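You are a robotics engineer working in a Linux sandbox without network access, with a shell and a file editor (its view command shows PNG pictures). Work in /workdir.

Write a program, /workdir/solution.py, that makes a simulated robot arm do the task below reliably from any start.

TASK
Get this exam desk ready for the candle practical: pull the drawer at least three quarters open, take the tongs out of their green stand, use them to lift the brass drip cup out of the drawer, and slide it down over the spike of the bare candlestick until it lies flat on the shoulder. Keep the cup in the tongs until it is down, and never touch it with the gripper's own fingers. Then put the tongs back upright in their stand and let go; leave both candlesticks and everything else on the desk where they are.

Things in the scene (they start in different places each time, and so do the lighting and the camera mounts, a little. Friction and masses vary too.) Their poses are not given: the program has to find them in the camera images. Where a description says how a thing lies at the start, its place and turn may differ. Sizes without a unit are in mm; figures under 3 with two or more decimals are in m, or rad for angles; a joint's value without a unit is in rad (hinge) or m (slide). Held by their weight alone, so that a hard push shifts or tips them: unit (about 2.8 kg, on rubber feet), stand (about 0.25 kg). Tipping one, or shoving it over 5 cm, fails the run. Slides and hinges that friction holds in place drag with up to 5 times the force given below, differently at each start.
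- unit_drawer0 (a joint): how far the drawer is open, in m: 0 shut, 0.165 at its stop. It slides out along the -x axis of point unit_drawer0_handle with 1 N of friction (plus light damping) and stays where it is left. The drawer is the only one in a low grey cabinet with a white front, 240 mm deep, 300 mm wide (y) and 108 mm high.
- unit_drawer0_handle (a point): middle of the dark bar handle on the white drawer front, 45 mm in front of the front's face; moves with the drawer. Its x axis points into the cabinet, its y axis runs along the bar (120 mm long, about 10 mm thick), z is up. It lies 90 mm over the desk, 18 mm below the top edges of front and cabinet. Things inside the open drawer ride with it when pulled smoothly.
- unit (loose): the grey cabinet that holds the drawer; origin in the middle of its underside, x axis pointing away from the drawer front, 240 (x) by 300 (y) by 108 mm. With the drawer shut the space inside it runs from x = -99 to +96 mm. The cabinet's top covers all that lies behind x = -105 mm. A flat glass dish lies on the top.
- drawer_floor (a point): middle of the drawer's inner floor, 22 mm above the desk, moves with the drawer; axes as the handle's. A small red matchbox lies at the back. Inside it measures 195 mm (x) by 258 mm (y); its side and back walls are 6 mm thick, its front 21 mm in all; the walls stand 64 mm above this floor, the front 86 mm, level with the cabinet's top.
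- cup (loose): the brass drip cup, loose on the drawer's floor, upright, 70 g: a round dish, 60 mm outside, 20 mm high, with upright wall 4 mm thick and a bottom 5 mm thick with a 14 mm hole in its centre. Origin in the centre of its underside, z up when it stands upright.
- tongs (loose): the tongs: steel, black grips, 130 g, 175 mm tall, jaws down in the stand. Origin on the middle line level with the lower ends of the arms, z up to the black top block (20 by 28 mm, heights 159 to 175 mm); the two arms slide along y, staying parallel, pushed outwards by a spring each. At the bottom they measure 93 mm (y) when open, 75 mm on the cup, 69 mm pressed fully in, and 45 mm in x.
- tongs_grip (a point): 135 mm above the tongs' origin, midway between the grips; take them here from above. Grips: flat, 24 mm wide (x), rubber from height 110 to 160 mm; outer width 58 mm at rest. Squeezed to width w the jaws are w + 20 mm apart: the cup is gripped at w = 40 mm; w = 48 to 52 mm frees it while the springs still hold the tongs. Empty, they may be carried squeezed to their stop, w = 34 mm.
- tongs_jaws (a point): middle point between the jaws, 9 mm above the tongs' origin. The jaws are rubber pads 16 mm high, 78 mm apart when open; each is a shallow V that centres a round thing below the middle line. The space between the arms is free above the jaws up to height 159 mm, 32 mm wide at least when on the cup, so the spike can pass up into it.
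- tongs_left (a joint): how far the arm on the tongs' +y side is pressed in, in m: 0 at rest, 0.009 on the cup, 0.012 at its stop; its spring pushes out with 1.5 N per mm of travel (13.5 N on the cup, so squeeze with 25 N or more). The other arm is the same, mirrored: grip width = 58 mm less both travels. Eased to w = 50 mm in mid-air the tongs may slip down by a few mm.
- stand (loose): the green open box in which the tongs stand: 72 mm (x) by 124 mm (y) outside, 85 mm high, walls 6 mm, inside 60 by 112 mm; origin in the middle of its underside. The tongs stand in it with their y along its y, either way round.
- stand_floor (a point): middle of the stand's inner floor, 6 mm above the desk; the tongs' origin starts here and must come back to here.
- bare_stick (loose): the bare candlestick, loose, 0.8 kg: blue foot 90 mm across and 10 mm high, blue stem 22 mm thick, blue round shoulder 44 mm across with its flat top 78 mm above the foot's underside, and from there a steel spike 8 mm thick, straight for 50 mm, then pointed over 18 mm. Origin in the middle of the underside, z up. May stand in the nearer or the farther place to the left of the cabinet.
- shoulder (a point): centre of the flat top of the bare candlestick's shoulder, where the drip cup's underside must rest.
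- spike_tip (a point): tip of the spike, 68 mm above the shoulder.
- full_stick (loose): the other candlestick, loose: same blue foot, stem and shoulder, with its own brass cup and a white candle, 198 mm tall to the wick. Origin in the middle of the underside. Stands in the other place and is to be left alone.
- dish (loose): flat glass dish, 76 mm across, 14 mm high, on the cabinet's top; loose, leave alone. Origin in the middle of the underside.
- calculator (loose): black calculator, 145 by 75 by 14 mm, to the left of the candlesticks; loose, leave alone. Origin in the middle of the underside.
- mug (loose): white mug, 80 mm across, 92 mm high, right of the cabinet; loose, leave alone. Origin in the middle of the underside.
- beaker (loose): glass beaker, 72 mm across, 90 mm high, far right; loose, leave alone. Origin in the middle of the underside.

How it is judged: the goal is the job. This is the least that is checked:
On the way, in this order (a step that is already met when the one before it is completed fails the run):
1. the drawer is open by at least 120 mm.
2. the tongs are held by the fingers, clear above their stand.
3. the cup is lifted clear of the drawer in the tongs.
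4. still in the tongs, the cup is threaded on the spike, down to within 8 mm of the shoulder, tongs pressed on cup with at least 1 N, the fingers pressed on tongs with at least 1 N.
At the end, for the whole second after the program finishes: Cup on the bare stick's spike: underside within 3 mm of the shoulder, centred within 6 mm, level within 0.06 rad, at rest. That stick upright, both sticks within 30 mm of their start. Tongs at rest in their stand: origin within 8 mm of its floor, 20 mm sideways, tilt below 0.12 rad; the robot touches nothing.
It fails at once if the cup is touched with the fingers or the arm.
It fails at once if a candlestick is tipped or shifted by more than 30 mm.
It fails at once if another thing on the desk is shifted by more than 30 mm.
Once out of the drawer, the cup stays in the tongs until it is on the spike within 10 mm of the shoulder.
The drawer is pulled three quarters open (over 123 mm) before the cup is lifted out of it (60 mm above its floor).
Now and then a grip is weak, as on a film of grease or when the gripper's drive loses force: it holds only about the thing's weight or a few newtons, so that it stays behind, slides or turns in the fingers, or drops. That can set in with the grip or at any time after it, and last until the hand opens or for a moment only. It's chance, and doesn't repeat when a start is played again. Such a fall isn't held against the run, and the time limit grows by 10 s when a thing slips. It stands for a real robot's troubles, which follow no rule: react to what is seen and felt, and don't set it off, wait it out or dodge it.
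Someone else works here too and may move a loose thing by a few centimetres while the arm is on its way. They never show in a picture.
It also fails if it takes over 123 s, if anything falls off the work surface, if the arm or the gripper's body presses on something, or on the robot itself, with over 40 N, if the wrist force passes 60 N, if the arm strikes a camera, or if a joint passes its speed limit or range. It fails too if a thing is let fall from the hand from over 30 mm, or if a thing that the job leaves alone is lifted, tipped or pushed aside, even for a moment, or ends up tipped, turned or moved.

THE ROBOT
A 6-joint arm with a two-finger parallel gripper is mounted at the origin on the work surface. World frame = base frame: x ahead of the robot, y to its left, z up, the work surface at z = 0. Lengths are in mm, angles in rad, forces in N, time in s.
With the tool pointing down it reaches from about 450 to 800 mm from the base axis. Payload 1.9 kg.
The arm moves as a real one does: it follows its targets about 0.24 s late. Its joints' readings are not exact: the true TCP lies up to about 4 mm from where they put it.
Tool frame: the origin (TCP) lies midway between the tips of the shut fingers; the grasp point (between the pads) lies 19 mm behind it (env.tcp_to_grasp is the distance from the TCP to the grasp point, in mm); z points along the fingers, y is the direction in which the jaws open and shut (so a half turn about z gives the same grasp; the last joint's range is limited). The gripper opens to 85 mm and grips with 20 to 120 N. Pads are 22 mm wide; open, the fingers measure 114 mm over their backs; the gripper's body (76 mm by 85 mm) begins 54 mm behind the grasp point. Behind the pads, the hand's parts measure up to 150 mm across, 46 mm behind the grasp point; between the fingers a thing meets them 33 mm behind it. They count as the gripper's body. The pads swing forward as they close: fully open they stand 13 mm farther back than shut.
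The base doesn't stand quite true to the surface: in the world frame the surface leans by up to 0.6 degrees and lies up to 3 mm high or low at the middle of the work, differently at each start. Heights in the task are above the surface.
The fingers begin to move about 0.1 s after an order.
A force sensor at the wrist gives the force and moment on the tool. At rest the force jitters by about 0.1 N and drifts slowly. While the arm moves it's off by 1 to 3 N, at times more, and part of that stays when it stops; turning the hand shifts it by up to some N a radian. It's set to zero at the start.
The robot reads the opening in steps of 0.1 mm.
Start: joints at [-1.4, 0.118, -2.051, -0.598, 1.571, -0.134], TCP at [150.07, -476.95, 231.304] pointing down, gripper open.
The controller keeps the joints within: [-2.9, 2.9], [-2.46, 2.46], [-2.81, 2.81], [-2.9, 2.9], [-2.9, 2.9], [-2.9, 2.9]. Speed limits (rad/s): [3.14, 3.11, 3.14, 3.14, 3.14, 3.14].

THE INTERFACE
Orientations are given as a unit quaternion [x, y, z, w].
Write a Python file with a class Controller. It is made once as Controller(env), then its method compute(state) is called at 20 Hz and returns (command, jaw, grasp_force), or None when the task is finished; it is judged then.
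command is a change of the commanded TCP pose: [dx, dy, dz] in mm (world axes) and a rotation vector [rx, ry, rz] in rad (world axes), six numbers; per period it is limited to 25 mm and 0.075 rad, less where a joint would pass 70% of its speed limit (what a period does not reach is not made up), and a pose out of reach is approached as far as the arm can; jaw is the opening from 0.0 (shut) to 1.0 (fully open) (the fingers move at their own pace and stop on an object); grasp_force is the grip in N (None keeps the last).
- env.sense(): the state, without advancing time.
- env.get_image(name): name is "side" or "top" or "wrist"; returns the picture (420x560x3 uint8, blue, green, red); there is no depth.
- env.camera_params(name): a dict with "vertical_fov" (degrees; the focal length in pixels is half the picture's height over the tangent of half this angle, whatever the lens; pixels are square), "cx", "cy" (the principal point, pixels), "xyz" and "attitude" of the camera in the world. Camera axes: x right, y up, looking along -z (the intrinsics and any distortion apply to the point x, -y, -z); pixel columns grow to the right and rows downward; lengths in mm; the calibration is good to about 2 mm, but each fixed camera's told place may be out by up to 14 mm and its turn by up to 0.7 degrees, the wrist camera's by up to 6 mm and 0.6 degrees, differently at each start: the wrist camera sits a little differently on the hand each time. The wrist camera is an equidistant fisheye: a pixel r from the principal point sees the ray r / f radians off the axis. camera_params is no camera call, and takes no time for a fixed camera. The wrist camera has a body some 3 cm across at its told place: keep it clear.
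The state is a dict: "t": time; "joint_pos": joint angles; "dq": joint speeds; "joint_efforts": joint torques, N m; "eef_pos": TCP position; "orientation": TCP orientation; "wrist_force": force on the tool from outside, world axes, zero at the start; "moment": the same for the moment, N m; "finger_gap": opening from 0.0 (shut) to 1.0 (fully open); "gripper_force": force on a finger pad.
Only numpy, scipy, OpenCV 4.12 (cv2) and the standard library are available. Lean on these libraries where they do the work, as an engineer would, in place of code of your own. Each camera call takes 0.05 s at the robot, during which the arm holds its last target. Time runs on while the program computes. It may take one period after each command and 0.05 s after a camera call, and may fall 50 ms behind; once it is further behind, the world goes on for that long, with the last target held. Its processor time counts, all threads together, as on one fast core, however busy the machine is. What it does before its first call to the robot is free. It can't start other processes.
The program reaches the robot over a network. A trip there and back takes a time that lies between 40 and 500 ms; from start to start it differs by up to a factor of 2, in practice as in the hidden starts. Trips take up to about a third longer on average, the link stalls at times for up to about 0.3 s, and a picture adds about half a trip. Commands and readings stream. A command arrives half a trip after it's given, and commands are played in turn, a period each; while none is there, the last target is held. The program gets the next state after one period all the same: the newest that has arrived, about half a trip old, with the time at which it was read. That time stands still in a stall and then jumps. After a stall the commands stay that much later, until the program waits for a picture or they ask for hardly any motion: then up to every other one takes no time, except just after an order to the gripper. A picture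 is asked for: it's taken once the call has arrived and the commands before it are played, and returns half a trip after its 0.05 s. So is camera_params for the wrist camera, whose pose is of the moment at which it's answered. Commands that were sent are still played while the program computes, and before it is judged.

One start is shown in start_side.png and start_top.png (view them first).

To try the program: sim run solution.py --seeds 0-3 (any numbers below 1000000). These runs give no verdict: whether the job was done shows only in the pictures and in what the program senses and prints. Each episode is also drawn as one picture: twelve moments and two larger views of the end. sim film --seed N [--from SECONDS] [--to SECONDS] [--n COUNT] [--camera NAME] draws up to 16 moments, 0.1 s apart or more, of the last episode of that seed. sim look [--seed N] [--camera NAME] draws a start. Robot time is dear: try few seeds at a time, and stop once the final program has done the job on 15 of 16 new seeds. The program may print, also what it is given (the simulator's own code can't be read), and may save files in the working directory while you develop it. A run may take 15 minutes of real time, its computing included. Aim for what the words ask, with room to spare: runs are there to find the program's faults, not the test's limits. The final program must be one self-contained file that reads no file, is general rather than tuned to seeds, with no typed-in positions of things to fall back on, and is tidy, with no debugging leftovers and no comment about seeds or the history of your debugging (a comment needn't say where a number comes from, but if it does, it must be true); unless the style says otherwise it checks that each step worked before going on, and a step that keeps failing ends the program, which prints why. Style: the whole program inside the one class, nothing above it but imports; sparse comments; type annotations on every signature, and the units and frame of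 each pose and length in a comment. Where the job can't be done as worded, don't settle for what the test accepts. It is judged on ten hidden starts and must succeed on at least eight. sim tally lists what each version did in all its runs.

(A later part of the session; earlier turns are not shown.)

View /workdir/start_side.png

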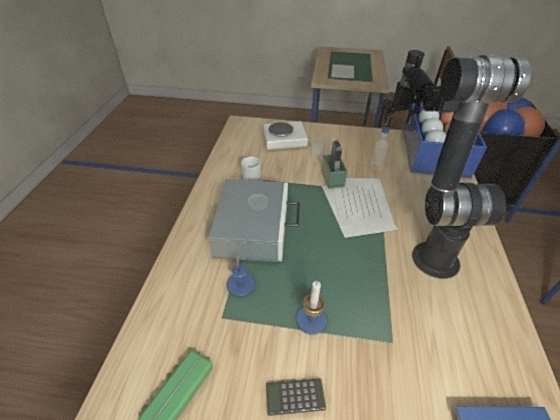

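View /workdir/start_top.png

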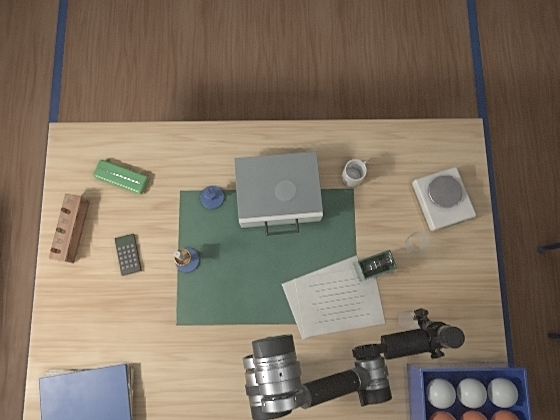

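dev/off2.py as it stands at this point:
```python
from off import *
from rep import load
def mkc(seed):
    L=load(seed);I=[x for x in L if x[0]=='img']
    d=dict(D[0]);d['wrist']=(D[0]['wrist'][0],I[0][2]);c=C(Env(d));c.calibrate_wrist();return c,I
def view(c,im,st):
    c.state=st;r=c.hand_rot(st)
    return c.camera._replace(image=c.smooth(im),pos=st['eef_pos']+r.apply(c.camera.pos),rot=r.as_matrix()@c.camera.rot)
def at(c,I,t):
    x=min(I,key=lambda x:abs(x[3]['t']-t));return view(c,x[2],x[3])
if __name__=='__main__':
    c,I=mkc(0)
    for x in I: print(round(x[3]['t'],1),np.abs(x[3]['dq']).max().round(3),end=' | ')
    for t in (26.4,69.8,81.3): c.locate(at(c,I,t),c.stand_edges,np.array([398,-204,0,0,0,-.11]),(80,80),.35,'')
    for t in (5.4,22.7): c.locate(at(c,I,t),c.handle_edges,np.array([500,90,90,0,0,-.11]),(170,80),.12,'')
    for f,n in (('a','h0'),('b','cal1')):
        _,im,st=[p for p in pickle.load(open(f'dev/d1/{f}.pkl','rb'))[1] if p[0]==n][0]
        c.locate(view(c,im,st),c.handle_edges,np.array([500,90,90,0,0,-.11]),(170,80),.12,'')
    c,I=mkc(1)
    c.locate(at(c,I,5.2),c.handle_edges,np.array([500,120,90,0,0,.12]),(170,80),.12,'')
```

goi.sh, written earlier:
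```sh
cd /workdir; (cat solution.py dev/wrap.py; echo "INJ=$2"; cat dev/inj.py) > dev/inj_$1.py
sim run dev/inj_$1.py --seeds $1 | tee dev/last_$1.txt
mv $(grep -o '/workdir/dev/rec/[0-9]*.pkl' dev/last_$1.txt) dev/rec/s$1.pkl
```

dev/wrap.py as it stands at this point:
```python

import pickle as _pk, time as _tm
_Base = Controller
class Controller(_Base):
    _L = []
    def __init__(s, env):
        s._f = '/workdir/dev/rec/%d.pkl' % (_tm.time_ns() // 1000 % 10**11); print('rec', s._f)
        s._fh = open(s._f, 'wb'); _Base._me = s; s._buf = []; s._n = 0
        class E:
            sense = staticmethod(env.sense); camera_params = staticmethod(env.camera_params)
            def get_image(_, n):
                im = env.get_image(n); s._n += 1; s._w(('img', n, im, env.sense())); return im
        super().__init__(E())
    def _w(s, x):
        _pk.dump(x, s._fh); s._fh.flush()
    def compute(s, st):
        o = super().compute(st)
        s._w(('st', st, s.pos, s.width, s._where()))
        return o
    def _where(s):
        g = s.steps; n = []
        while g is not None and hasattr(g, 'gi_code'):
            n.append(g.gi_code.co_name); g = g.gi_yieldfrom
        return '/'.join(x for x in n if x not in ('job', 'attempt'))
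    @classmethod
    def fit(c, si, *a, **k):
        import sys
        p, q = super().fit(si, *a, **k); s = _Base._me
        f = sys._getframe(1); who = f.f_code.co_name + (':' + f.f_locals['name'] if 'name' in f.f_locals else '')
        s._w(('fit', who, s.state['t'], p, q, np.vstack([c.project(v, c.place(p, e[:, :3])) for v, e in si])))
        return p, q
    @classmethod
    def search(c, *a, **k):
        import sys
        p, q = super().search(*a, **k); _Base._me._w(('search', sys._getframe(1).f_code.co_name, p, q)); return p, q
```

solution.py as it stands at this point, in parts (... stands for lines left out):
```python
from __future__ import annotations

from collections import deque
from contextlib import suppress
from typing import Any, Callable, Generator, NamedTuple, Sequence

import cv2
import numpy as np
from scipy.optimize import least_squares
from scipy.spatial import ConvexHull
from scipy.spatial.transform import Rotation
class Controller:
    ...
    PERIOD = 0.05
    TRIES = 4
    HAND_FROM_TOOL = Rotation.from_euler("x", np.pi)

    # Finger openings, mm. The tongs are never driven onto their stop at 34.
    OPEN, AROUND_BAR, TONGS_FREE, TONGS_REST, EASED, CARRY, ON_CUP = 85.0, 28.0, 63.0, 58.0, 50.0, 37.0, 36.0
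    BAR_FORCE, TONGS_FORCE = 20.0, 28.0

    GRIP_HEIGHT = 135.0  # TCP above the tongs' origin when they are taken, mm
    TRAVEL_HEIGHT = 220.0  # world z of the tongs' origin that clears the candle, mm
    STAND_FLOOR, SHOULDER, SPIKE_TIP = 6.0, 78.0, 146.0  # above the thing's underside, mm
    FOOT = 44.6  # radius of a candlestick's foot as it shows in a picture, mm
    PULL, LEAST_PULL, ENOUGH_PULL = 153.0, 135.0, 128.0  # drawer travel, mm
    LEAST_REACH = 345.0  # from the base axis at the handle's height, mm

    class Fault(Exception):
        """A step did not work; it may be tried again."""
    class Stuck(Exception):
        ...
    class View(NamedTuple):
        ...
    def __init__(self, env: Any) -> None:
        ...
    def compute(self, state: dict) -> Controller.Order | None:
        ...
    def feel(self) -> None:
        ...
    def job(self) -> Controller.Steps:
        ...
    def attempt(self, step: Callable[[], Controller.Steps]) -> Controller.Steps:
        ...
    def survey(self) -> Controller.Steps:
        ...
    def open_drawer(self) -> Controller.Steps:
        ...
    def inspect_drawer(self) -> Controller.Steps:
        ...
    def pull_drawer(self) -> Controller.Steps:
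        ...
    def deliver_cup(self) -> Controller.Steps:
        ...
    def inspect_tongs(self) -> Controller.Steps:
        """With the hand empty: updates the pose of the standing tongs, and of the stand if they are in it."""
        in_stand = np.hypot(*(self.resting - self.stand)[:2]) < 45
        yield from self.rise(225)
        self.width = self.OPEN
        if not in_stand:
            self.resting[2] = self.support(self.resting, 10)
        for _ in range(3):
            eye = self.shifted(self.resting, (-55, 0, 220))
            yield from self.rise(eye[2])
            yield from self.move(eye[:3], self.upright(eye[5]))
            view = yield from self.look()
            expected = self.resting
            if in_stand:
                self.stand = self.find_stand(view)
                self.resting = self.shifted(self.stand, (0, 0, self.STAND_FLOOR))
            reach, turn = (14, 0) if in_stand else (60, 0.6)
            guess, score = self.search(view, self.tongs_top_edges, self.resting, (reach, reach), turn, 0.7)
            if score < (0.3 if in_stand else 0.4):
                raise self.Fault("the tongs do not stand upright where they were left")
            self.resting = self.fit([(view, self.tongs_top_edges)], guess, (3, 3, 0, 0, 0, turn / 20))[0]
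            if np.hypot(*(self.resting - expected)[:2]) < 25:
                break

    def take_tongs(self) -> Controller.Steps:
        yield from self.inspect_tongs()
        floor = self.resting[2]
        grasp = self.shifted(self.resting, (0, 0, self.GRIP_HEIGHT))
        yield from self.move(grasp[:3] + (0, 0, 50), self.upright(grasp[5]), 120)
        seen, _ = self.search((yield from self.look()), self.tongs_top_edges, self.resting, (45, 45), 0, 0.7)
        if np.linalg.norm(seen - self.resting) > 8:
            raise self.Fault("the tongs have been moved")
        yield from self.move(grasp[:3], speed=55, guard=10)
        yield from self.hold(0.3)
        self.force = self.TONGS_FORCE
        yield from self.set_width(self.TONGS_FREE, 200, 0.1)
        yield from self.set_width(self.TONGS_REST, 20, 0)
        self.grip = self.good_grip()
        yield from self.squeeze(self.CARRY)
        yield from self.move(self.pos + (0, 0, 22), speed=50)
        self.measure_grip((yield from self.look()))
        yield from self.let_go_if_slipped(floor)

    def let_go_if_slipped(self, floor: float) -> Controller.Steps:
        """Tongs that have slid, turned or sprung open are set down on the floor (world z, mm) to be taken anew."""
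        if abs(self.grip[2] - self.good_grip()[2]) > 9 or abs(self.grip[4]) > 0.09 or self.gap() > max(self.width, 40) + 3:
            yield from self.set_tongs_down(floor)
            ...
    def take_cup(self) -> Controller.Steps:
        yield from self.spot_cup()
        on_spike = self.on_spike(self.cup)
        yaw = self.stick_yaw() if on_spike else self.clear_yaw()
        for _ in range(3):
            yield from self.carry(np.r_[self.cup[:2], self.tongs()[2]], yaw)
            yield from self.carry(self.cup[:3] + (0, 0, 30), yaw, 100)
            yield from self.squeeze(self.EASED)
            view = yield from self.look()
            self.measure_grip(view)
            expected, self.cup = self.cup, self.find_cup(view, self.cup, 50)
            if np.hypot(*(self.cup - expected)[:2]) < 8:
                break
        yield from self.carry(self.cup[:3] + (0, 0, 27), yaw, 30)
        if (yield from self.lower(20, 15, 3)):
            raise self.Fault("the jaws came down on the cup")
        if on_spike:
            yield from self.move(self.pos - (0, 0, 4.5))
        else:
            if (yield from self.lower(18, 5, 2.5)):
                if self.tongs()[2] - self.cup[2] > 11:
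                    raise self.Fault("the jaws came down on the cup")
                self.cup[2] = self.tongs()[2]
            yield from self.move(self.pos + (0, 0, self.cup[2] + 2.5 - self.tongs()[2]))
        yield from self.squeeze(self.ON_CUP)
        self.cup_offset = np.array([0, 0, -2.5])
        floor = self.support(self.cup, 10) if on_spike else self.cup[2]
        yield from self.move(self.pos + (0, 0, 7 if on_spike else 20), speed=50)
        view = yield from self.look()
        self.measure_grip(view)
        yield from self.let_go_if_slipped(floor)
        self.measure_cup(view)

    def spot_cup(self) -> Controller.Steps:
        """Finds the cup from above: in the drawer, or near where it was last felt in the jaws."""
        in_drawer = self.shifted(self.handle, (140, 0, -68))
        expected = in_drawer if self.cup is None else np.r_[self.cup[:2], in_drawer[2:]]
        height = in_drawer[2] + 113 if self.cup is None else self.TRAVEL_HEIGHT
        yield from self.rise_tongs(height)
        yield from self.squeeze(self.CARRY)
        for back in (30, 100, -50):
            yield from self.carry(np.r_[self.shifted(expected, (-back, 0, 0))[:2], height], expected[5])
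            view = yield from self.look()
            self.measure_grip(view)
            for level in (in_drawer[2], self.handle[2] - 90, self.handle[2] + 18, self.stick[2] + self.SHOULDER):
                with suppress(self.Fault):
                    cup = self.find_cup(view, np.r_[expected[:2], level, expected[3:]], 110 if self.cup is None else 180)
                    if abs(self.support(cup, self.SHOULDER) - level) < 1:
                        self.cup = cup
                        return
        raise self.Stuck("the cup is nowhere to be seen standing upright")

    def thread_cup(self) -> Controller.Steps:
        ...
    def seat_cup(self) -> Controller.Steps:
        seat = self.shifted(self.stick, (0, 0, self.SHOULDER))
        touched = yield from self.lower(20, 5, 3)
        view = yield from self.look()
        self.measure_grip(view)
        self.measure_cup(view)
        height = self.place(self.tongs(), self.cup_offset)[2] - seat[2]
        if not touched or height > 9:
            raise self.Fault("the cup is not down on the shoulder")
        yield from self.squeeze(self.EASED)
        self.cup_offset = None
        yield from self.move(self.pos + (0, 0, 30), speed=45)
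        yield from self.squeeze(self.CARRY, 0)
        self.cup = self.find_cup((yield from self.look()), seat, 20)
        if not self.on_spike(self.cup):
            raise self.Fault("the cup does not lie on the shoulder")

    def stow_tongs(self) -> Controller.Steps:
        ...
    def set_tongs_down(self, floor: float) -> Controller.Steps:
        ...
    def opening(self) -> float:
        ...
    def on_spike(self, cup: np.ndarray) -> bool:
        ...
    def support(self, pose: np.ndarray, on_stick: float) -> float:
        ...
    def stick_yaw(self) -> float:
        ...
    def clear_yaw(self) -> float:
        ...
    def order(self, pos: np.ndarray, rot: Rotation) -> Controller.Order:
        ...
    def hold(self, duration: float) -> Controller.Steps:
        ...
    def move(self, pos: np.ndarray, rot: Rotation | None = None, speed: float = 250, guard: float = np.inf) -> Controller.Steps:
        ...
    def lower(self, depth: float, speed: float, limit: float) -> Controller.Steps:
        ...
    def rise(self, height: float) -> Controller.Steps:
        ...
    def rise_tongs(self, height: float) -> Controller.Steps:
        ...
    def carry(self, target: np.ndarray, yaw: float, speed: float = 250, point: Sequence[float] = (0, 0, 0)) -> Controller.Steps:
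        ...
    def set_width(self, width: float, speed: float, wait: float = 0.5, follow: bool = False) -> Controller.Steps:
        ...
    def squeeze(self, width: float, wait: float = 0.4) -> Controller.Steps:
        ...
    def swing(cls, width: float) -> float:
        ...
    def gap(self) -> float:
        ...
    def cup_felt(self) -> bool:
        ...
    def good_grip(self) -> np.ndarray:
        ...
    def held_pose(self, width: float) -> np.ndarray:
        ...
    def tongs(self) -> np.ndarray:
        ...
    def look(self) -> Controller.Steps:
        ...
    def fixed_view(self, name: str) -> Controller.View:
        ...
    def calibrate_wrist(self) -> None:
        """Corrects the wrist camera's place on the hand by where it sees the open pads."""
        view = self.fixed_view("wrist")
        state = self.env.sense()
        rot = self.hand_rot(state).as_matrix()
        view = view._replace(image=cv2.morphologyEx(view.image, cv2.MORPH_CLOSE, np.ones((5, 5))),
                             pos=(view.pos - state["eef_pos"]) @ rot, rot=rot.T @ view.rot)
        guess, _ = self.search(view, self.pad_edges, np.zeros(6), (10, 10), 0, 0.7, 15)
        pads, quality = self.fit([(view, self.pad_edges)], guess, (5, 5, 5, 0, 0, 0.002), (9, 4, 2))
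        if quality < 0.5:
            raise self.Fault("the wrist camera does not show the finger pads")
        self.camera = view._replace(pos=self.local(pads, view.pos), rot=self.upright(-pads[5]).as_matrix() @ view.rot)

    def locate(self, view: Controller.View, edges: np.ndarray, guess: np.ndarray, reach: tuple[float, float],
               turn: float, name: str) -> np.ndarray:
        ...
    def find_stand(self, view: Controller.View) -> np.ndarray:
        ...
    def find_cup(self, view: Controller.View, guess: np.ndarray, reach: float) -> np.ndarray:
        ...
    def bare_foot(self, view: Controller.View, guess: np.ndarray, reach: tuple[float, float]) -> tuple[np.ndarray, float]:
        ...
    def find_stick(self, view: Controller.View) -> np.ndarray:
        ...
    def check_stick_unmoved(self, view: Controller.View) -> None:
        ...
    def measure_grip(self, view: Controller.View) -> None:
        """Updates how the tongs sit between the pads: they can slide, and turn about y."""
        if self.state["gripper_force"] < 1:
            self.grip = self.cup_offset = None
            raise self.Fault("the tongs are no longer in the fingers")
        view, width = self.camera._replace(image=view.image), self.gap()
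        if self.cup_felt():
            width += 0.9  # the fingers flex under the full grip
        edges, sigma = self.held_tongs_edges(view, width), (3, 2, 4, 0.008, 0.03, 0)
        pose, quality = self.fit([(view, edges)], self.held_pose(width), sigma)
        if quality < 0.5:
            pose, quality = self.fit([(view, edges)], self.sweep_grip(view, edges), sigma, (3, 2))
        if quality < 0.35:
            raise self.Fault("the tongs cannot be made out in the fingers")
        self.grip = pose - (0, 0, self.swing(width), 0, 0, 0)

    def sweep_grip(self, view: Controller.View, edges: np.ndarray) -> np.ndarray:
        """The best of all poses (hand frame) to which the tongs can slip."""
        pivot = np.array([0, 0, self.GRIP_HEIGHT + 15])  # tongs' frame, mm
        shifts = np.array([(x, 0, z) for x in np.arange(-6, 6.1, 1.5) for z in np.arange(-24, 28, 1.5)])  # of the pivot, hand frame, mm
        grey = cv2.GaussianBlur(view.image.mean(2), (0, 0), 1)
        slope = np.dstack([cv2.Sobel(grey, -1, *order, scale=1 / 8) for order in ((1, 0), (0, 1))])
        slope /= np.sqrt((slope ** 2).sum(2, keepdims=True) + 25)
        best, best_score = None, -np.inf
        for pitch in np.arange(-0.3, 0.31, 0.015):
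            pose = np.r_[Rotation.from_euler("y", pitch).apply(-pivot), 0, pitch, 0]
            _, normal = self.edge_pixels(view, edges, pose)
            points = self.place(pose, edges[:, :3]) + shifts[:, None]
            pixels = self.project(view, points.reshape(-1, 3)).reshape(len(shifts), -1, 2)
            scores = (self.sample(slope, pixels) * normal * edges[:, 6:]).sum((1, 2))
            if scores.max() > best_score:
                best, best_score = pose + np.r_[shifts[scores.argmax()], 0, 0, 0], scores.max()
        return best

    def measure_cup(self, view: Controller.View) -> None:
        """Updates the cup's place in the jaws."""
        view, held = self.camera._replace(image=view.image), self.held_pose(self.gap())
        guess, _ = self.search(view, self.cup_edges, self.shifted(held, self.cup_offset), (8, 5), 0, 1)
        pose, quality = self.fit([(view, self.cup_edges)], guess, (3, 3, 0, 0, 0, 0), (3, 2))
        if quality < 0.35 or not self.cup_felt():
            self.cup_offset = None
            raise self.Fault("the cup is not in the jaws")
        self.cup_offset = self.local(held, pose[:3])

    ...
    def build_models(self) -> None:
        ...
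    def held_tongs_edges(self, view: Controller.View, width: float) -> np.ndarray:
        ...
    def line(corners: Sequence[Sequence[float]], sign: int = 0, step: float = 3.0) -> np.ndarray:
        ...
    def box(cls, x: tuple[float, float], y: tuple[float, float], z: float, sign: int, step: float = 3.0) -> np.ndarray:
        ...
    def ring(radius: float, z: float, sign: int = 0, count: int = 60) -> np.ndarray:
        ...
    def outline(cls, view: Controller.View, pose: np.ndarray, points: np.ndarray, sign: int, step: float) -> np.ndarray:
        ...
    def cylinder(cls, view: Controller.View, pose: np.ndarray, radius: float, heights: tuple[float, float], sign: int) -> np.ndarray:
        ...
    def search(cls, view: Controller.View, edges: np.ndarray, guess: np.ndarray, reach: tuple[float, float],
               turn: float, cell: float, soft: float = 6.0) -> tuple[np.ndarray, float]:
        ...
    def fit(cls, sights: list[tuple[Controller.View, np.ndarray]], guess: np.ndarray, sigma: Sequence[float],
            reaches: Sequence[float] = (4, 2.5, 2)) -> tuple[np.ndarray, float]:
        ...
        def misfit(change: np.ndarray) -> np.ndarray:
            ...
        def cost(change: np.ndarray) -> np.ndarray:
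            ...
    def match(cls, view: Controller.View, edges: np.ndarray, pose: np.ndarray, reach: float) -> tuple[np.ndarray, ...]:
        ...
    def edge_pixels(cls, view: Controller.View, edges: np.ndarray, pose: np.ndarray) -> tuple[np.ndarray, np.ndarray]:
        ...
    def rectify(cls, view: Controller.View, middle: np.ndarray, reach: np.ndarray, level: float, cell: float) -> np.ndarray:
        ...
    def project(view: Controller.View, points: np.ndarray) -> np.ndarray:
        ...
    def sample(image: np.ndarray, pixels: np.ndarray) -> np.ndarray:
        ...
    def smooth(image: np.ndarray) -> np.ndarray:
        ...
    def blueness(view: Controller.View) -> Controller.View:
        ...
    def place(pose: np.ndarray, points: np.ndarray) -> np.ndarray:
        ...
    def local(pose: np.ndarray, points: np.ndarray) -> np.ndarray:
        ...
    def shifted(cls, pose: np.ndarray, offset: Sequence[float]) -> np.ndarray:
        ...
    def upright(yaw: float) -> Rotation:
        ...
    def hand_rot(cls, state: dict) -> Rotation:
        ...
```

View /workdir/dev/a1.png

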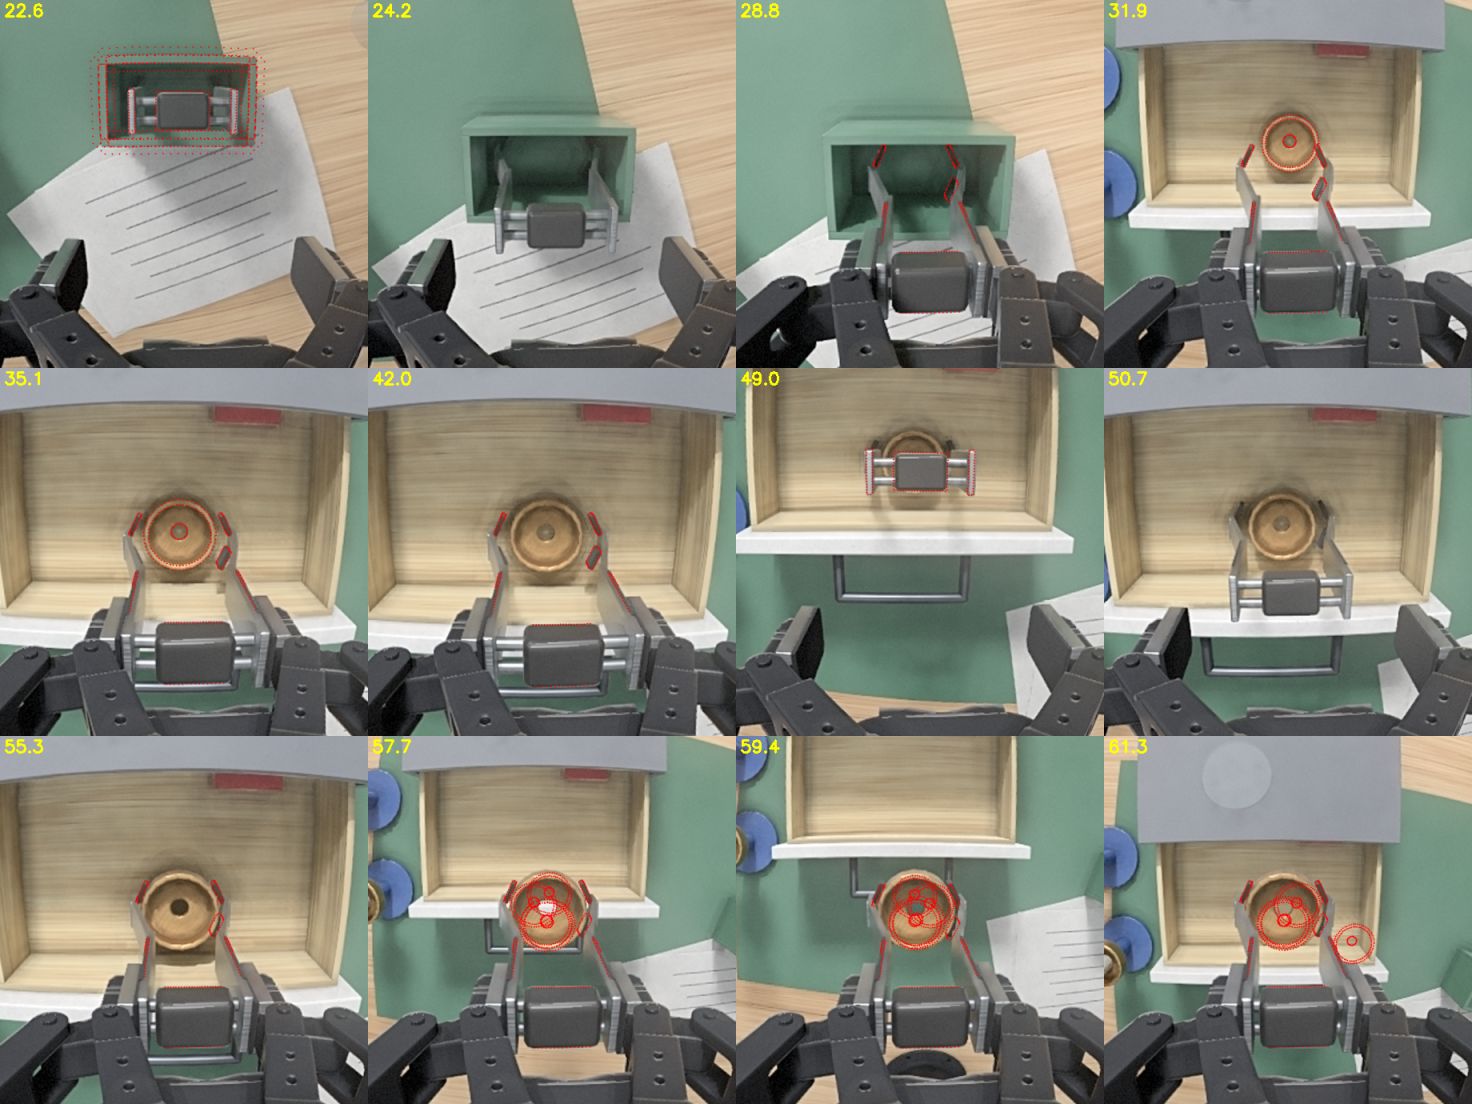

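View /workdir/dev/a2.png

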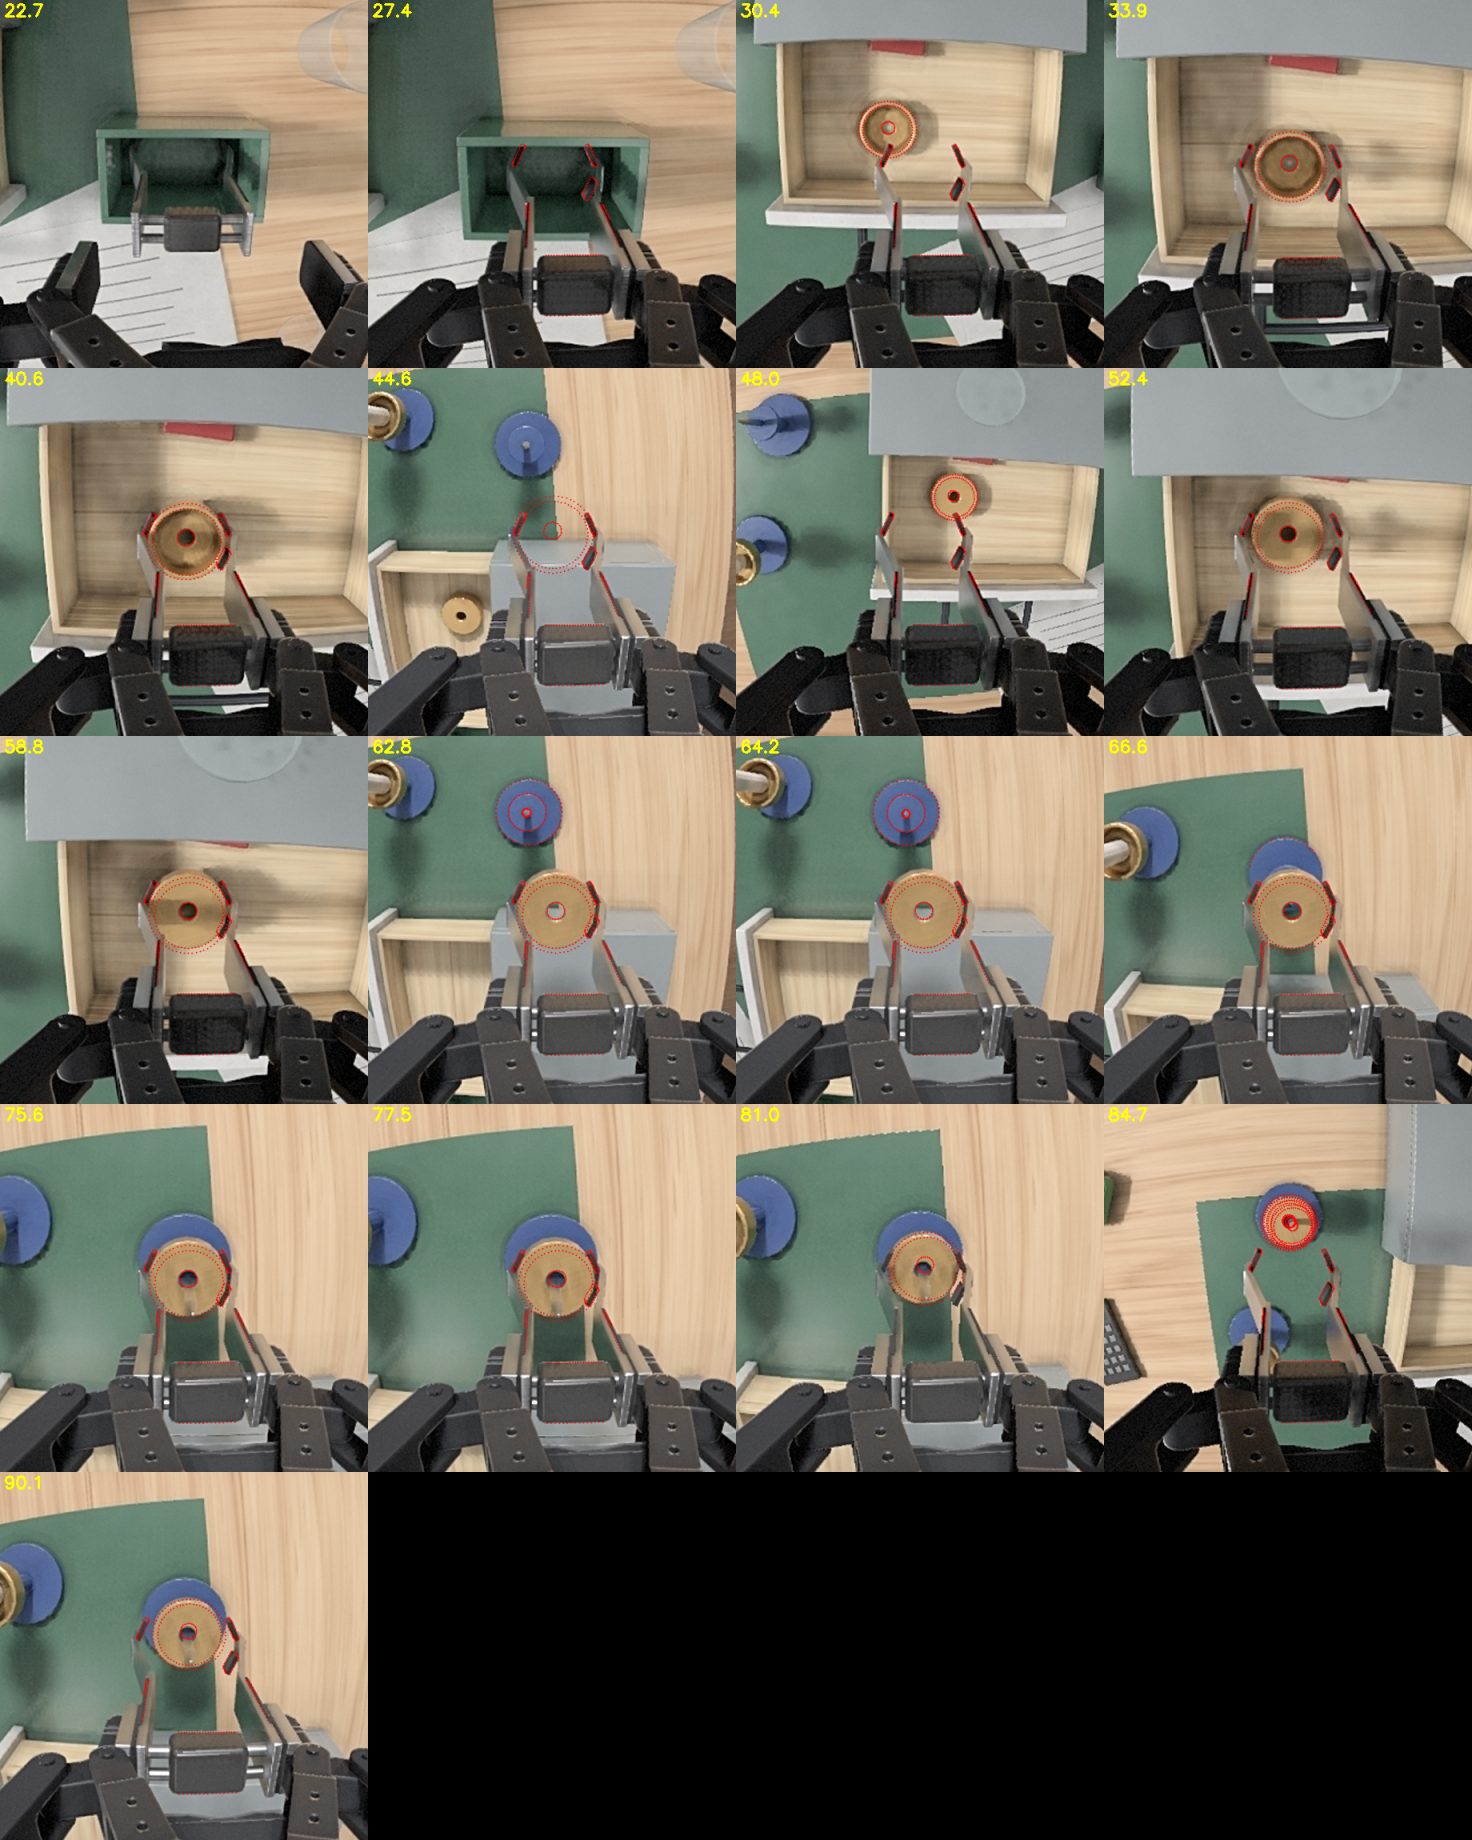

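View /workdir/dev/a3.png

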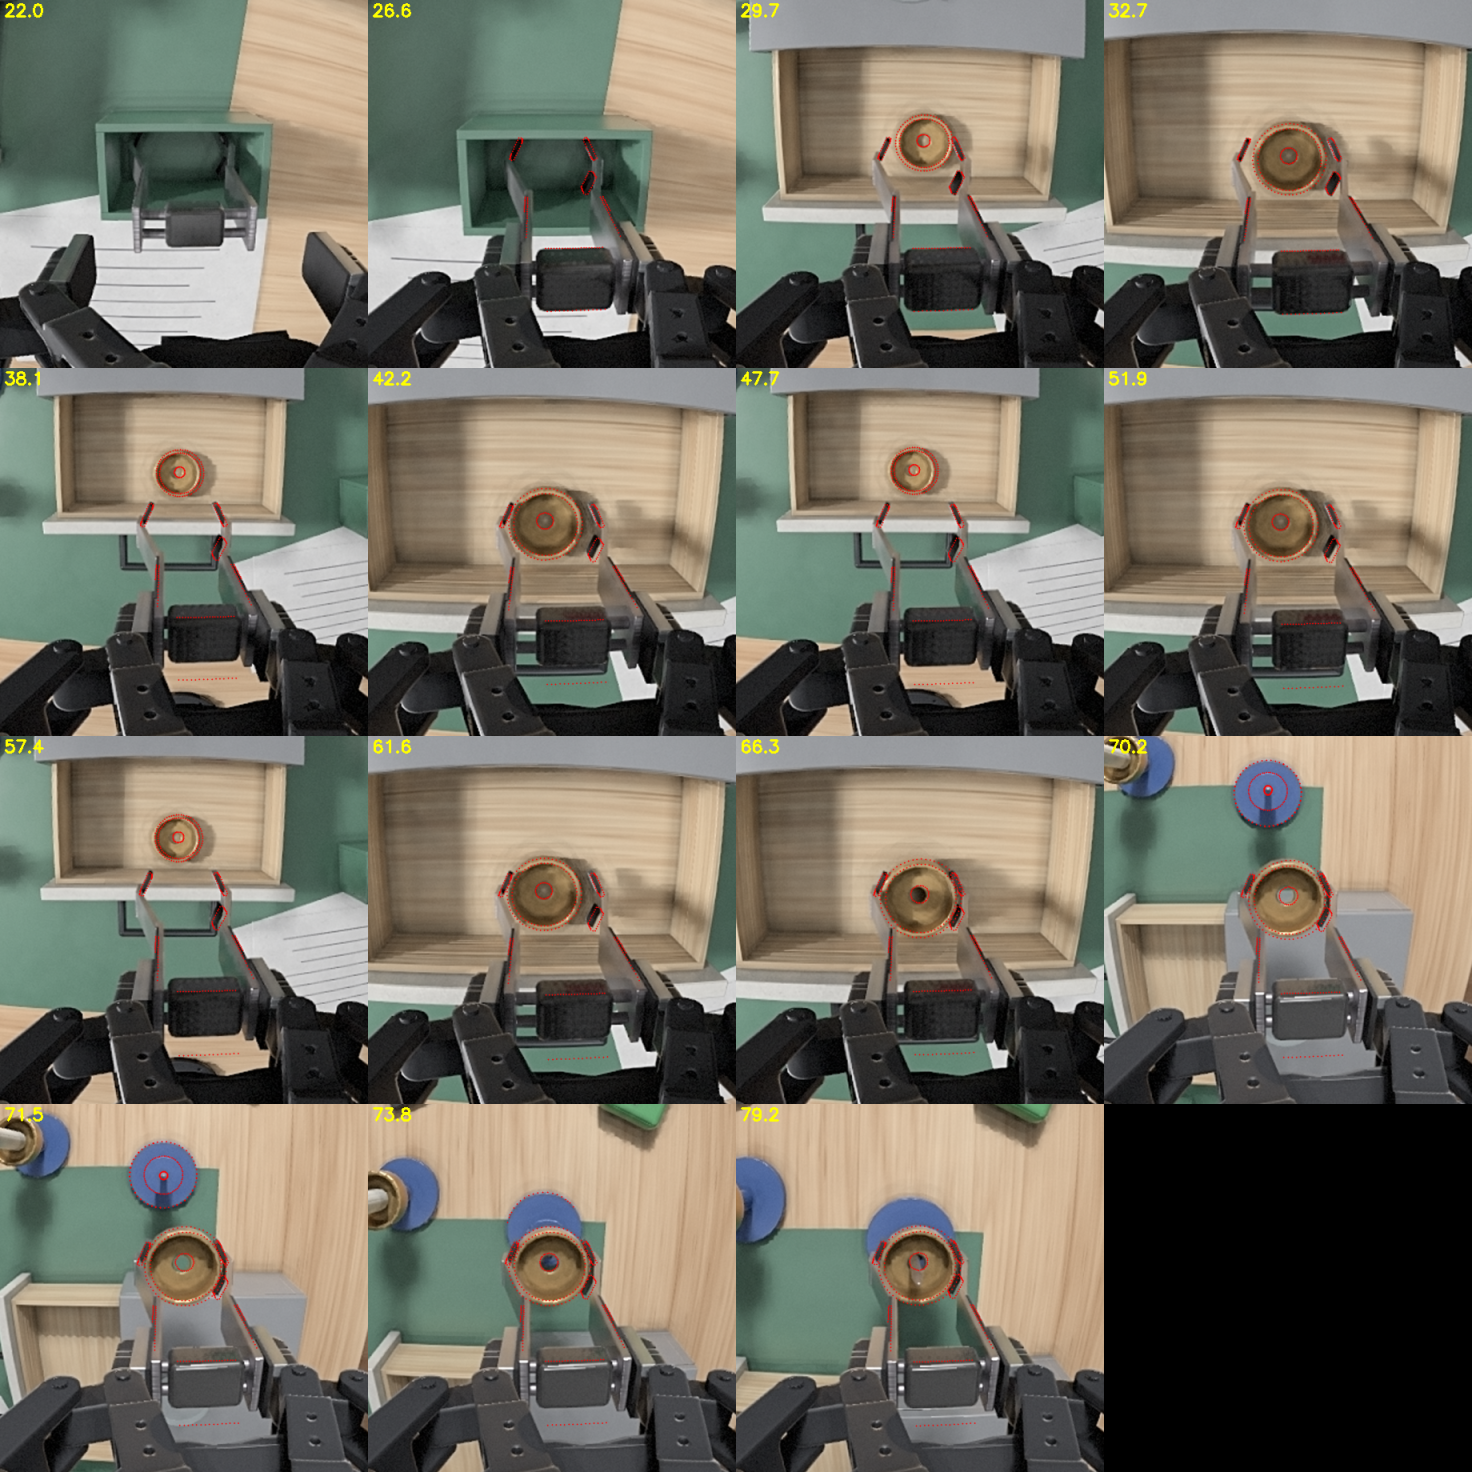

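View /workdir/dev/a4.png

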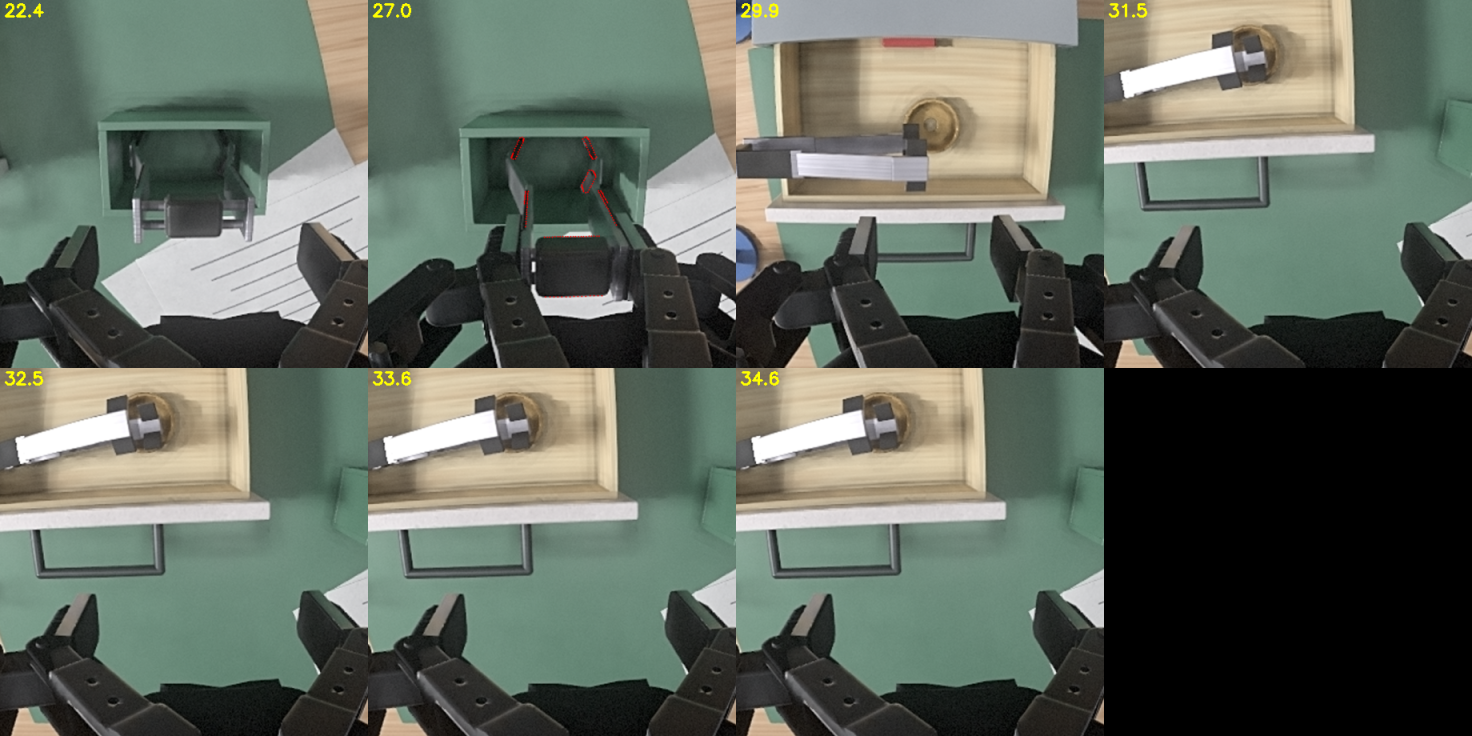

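```bash
cd /workdir; python3 - <<'E'
s=open('solution.py').read()
def rep(a,b):
    global s
    assert a in s,a
    s=s.replace(a,b)
rep("""        yield from self.move(self.pos + (0, 0, 22), speed=50)
        self.measure_grip((yield from self.look()))
        yield from self.let_go_if_slipped(floor)

    def let_go_if_slipped(self, floor: float) -> Controller.Steps:
        \"\"\"Tongs that have slid, turned or sprung open are set down on the floor (world z, mm) to be taken anew.\"\"\"
        if abs(self.grip[2] - self.good_grip()[2]) > 9 or abs(self.grip[4]) > 0.09 or self.gap() > max(self.width, 40) + 3:
""","""        for lift, play in ((20, 6), (45, 3)):
            before = self.grip
            yield from self.move(self.pos + (0, 0, lift), speed=70)
            self.measure_grip((yield from self.look()))
            yield from self.let_go_if_slipped(floor, before, play)
        if self.cup_felt():  # they had been left standing around the cup
            self.cup_offset = np.zeros(3)
            yield from self.squeeze(self.ON_CUP)

    def let_go_if_slipped(self, floor: float, before: np.ndarray, play: float) -> Controller.Steps:
        \"\"\"Sets the tongs down on floor (world z, mm) if they have turned, sprung open or slid by over play (mm) from the grip before.\"\"\"
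        if abs(self.grip[2] - before[2]) > play or abs(self.grip[4]) > 0.09 or self.gap() > max(self.width, 40) + 3:
""")
rep("""        yield from self.carry(self.cup[:3] + (0, 0, 27), yaw, 30)
""","""        floor = self.support(self.cup, self.FOOT_TOP)
        yield from self.carry(np.r_[self.cup[:2], min(self.tongs()[2], self.cup[2] + 27)], yaw, 30)
        if not on_spike:
            yield from self.let_go_if_slipped(floor, self.good_grip(), 9)
""")
rep("self.lower(20, 15, 3)","self.lower(self.tongs()[2] - self.cup[2] - 7, 15, 3)")
rep("        floor = self.support(self.cup, 10) if on_spike else self.cup[2]\n","")
rep("        yield from self.let_go_if_slipped(floor)\n","        yield from self.let_go_if_slipped(floor, self.good_grip(), 9)\n")
rep("self.support(self.resting, 10)","self.support(self.resting, self.FOOT_TOP)")
rep("STAND_FLOOR, SHOULDER, SPIKE_TIP = 6.0, 78.0, 146.0","STAND_FLOOR, FOOT_TOP, SHOULDER, SPIKE_TIP = 6.0, 10.0, 78.0, 146.0")
rep("""        height = in_drawer[2] + 113 if self.cup is None else self.TRAVEL_HEIGHT
""","""        near_sticks = max(self.local(self.handle, point)[1] for point in (self.pos, expected[:3])) > 110
        height = self.TRAVEL_HEIGHT if near_sticks else in_drawer[2] + 113
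""")
rep("""        if not touched or height > 9:
""","""        if height < -9:
            raise self.Stuck("the cup sinks too far: it must be upside down")
        if height > (9 if touched else 2):
""")
rep("""        if quality < 0.5:
            pose, quality = self.fit([(view, edges)], self.sweep_grip(view, edges), sigma, (3, 2))
""","""        if quality < 0.88:
            slipped, slipped_quality = self.fit([(view, edges)], self.sweep_grip(view, edges), sigma)
            if slipped_quality > quality:
                pose, quality = slipped, slipped_quality
""")
rep("""                raise self.Fault("the tongs do not stand upright where they were left")""","""                raise self.Fault("the tongs are not to be seen standing upright")""")
open('solution.py','w').write(s)
E
cat > dev/off4.py <<'E'
from off2 import *
C.fit=classmethod(of);C.search=classmethod(os_)
for s in sys.argv[1:]:
    c,I=mkc(s);o=[]
    for x in load(s):
        if x[0]=='fit' and x[1]=='measure_grip':
            v=at(c,I,x[2]);c.grip=c.good_grip();w=c.gap()+.9*c.cup_felt();vv=c.camera._replace(image=v.image);e=c.held_tongs_edges(vv,w);sg=(3,2,4,.008,.03,0)
            p,q=c.fit([(vv,e)],c.held_pose(w),sg);p2,q2=c.fit([(vv,e)],c.sweep_grip(vv,e),sg)
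            o.append('%.0f/%.2f>%.0f/%.2f'%(p[2],q,p2[2],q2))
    print(s,*o)
E
python3 dev/off4.py 3 1 5 6 7 8 9 10 11 12
```

```text
3 -138/0.79>-138/0.81 -138/0.94>-138/0.94 -136/0.94>-136/0.94 -138/0.72>-149/0.93 -141/0.72>-148/0.94 -141/0.68>-147/0.92 -140/0.76>-146/0.92 -141/0.71>-145/0.93 -140/0.76>-144/0.94 -141/0.77>-144/0.88 -144/0.87>-144/0.87 -144/0.83>-144/0.84 -144/0.84>-144/0.84 -144/0.75>-145/0.57
1 -139/0.79>-139/0.79 -139/0.86>-139/0.85 -137/0.93>-137/0.93 -136/0.96>-136/0.96 -140/0.76>-140/0.76 -140/0.83>-140/0.83 -140/0.68>-139/0.69 -140/0.72>-140/0.71
5 -139/0.61>-143/0.48 -139/0.96>-139/0.96 -138/0.95>-138/0.94 -139/0.82>-139/0.82 -138/0.86>-138/0.86 -138/0.83>-138/0.83 -137/0.62>-137/0.61
6 -138/0.86>-138/0.87 -138/0.96>-138/0.96 -137/0.95>-137/0.95 -138/0.85>-138/0.85 -138/0.84>-138/0.82 -137/0.82>-137/0.81 -137/0.91>-137/0.91
7 -138/0.77>-138/0.82 -138/0.95>-138/0.95 -134/0.81>-137/0.97 -138/0.86>-138/0.86 -138/0.81>-139/0.79 -139/0.83>-139/0.79 -138/0.84>-138/0.82
8 -138/0.79>-136/0.51 -138/0.94>-138/0.94 -137/0.97>-137/0.97 -138/0.87>-138/0.88 -139/0.81>-139/0.81 -139/0.81>-139/0.81 -139/0.79>-138/0.80 -137/0.78>-135/0.59
9 -138/0.75>-142/0.49 -138/0.96>-138/0.96 -137/0.93>-137/0.93 -139/0.80>-139/0.79 -139/0.72>-139/0.71 -139/0.76>-139/0.77 -139/0.78>-139/0.77 -138/0.84>-145/0.53
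10 -138/0.91>-138/0.91 -138/0.94>-138/0.94 -136/0.97>-136/0.97 -138/0.86>-138/0.85 -138/0.84>-138/0.86 -138/0.79>-138/0.79 -137/0.87>-137/0.88
11 -137/0.71>-136/0.61 -138/0.97>-138/0.97 -136/0.95>-136/0.94 -138/0.83>-134/0.64 -138/0.73>-122/0.54 -138/0.75>-130/0.53 -138/0.87>-122/0.57 -137/0.79>-135/0.58
12 -138/0.82>-138/0.82 -138/0.89>-138/0.89 -137/0.94>-137/0.94 -138/0.82>-138/0.82 -137/0.70>-137/0.70 -137/0.76>-137/0.70 -138/0.74>-138/0.73 -139/0.58>-137/0.76
```

```bash
cd /workdir; python3 - <<'E'
s=open('solution.py').read()
def rep(a,b):
    global s
    assert a in s,a
    s=s.replace(a,b)
rep("""        pose, quality = self.fit([(view, edges)], self.held_pose(width), sigma)
        if quality < 0.88:
            slipped, slipped_quality = self.fit([(view, edges)], self.sweep_grip(view, edges), sigma)
            if slipped_quality > quality:
                pose, quality = slipped, slipped_quality
""","""        fits = [self.fit([(view, edges)], self.held_pose(width), sigma)]
        if fits[0][1] < 0.88:
            fits += [self.fit([(view, edges)], guess, sigma) for guess in self.slipped_poses(view, edges)]
        pose, quality = max(fits, key=itemgetter(1))
""")
rep("from typing","from operator import itemgetter\nfrom typing")
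a=s.index("    def sweep_grip");b=s.index("    def measure_cup")
s=s[:a]+'''    def slipped_poses(self, view: Controller.View, edges: np.ndarray) -> list[np.ndarray]:
        """The best matching pose (hand frame) in each of four bands of how far the tongs may have slid."""
        pivot = np.array([0, 0, self.GRIP_HEIGHT + 15])  # tongs' frame, mm
        shifts = np.array([(x, 0, z) for z in np.arange(-26, 28, 1.5) for x in np.arange(-6, 6.1, 1.5)])  # hand frame, mm
        grey = cv2.GaussianBlur(view.image.mean(2), (0, 0), 1)
        slope = np.dstack([cv2.Sobel(grey, -1, *order, scale=1 / 8) for order in ((1, 0), (0, 1))])
        slope /= np.sqrt((slope ** 2).sum(2, keepdims=True) + 25)
        poses, scores = [], []
        for pitch in np.arange(-0.3, 0.31, 0.015):
            x, _, z = Rotation.from_euler("y", pitch).apply(-pivot)
            pose = np.array([x, self.grip[1], z, self.grip[3], pitch, 0])
            _, normal = self.edge_pixels(view, edges, pose)
            points = self.place(pose, edges[:, :3]) + shifts[:, None]
            pixels = self.project(view, points.reshape(-1, 3)).reshape(len(shifts), -1, 2)
            scores.append((self.sample(slope, pixels) * normal * edges[:, 6:]).sum((1, 2)))
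            poses.append(pose + np.pad(shifts, ((0, 0), (0, 3))))
        poses, scores = np.stack(poses, 1).reshape(4, -1, 6), np.stack(scores, 1).reshape(4, -1)
        return list(poses[range(4), scores.argmax(1)])

'''+s[b:]
open('solution.py','w').write(s)
E
cat > dev/off4.py <<'E'
from off2 import *
C.fit=classmethod(of);C.search=classmethod(os_)
for s in sys.argv[1:]:
    c,I=mkc(s);o=[];c.grip=c.good_grip()
    for x in load(s):
        if x[0]=='fit' and x[1]=='measure_grip':
            v=at(c,I,x[2]);c.grip[2]=-160;t=time.time();c.measure_grip(v)
            o.append('%.1f/%.1f'%(c.grip[2],np.degrees(c.grip[4])))
    print(s,*o,round(time.time()-t,2))
E
python3 dev/off4.py 3 1 5 6 7 8 9 10 11 12
sed -i "s/        s._w(('fit', who, s.state/        s._w(('fit', who, s.state/" dev/wrap.py
bash dev/goi.sh 1 "[('take_cup/move',1.3,'jaw',54,2.5)]" > dev/o1 &
bash dev/goi.sh 2 "[('take_tongs/move',5.4,'jaw',60,2.0),('thread_cup/lower',2.5,'jaw',50,.5)]" > dev/o2 &
bash dev/goi.sh 3 "[('take_cup/lower',.3,'jaw',70,.7)]" > dev/o3 & wait; cat dev/o[1-3]
```

```text
3 -139.3/-0.4 -139.3/-0.5 -139.6/-0.5 -150.2/-1.1 -150.8/-1.2 -147.9/-1.2 -152.2/-1.0 -146.8/-1.2 -147.3/-1.4 -145.7/-1.1 -145.9/-1.1 -146.0/-1.1 -145.9/-1.1 -146.0/-1.3 0.23
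1 -140.0/0.8 -140.3/0.7 -139.8/0.8 -139.8/0.5 -141.9/0.8 -141.8/0.6 -140.6/1.8 -143.6/0.8 0.23
5 -137.5/4.2 -140.1/-0.1 -140.6/-0.2 -140.7/0.1 -139.4/0.2 -139.8/0.2 -138.8/0.1 0.22
6 -139.0/0.7 -139.4/0.6 -139.8/0.4 -139.4/0.6 -139.5/0.8 -139.0/0.9 -138.4/0.8 0.22
7 -139.4/-0.0 -139.5/0.1 -139.9/-0.0 -139.9/0.4 -140.1/0.4 -140.4/0.2 -139.3/0.3 0.23
8 -136.8/5.8 -139.0/3.2 -138.7/3.2 -138.3/4.5 -124.9/-0.2 -140.4/0.2 -140.1/0.4 -138.9/0.5 0.21
9 -147.4/1.2 -139.7/0.3 -140.2/0.1 -140.5/0.1 -139.5/1.4 -140.5/0.1 -140.6/-0.0 -139.5/0.0 0.22
10 -139.1/0.7 -139.3/0.5 -139.3/0.6 -139.5/0.5 -140.0/0.5 -140.0/0.5 -138.9/0.6 0.24
11 -136.9/3.7 -139.1/0.1 -139.4/-0.2 -139.6/-0.5 -139.2/0.0 -138.7/-0.2 -139.7/-0.8 -136.7/3.2 0.28
12 -139.5/-0.3 -139.7/-0.2 -139.9/-0.3 -139.1/-0.3 -138.6/-0.0 -138.7/0.1 -139.2/-0.3 -138.5/-0.6 0.22
seed 1: ran (93.79 s, 4.38 s of it while the program computed)
  peaks (forces smoothed over 0.04 s; joint_speed as a share of its limit): {'wrist_N': 17.95, 'joint_speed': 0.4}
  printed:
    rec /workdir/dev/rec/14954596725.pkl
    inject ['take_cup/move', 1.3, 'jaw', 54, 2.5] 42.2333 [475.  83. 163.]
    48.4 s, deliver_cup: the tongs have slipped in the fingers
    Done: the cup lies on the shoulder and the tongs are in their stand.
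seed 1 drawn, picture: /workdir/pics/film_38_1.png
1 run
seed 2: ran (39.98 s, 2.13 s of it while the program computed)
  peaks (forces smoothed over 0.04 s; joint_speed as a share of its limit): {'wrist_N': 15.44, 'joint_speed': 0.39}
  printed:
    rec /workdir/dev/rec/14954637429.pkl
    inject ['take_tongs/move', 5.4, 'jaw', 60, 2.0] 27.85 [ 419. -367.  187.]
    29.3 s, take_tongs: the tongs are no longer in the fingers
    33.1 s, take_tongs: the tongs have been moved
    35.2 s, take_tongs: the tongs are not to be seen standing upright
    38.5 s, take_tongs: the tongs have been moved
    Giving up: it keeps failing in take_tongs: the tongs have been moved
seed 2 drawn, picture: /workdir/pics/film_36_2.png
1 run
seed 3: ran (91.37 s, 4.06 s of it while the program computed)
  peaks (forces smoothed over 0.04 s; joint_speed as a share of its limit): {'wrist_N': 17.51, 'joint_speed': 0.41}
  printed:
    rec /workdir/dev/rec/14954563285.pkl
    inject ['take_cup/lower', 0.3, 'jaw', 70, 0.7] 34.8333 [452.  25. 177.]
    inject ['take_cup/lower', 0.3, 'jaw', 70, 0.7] 34.875 [452.  25. 176.]
    36.2 s, deliver_cup: the jaws came down on the cup
    46.7 s, deliver_cup: the tongs have slipped in the fingers
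    Done: the cup lies on the shoulder and the tongs are in their stand.
seed 3 drawn, picture: /workdir/pics/film_37_3.png
1 run
```

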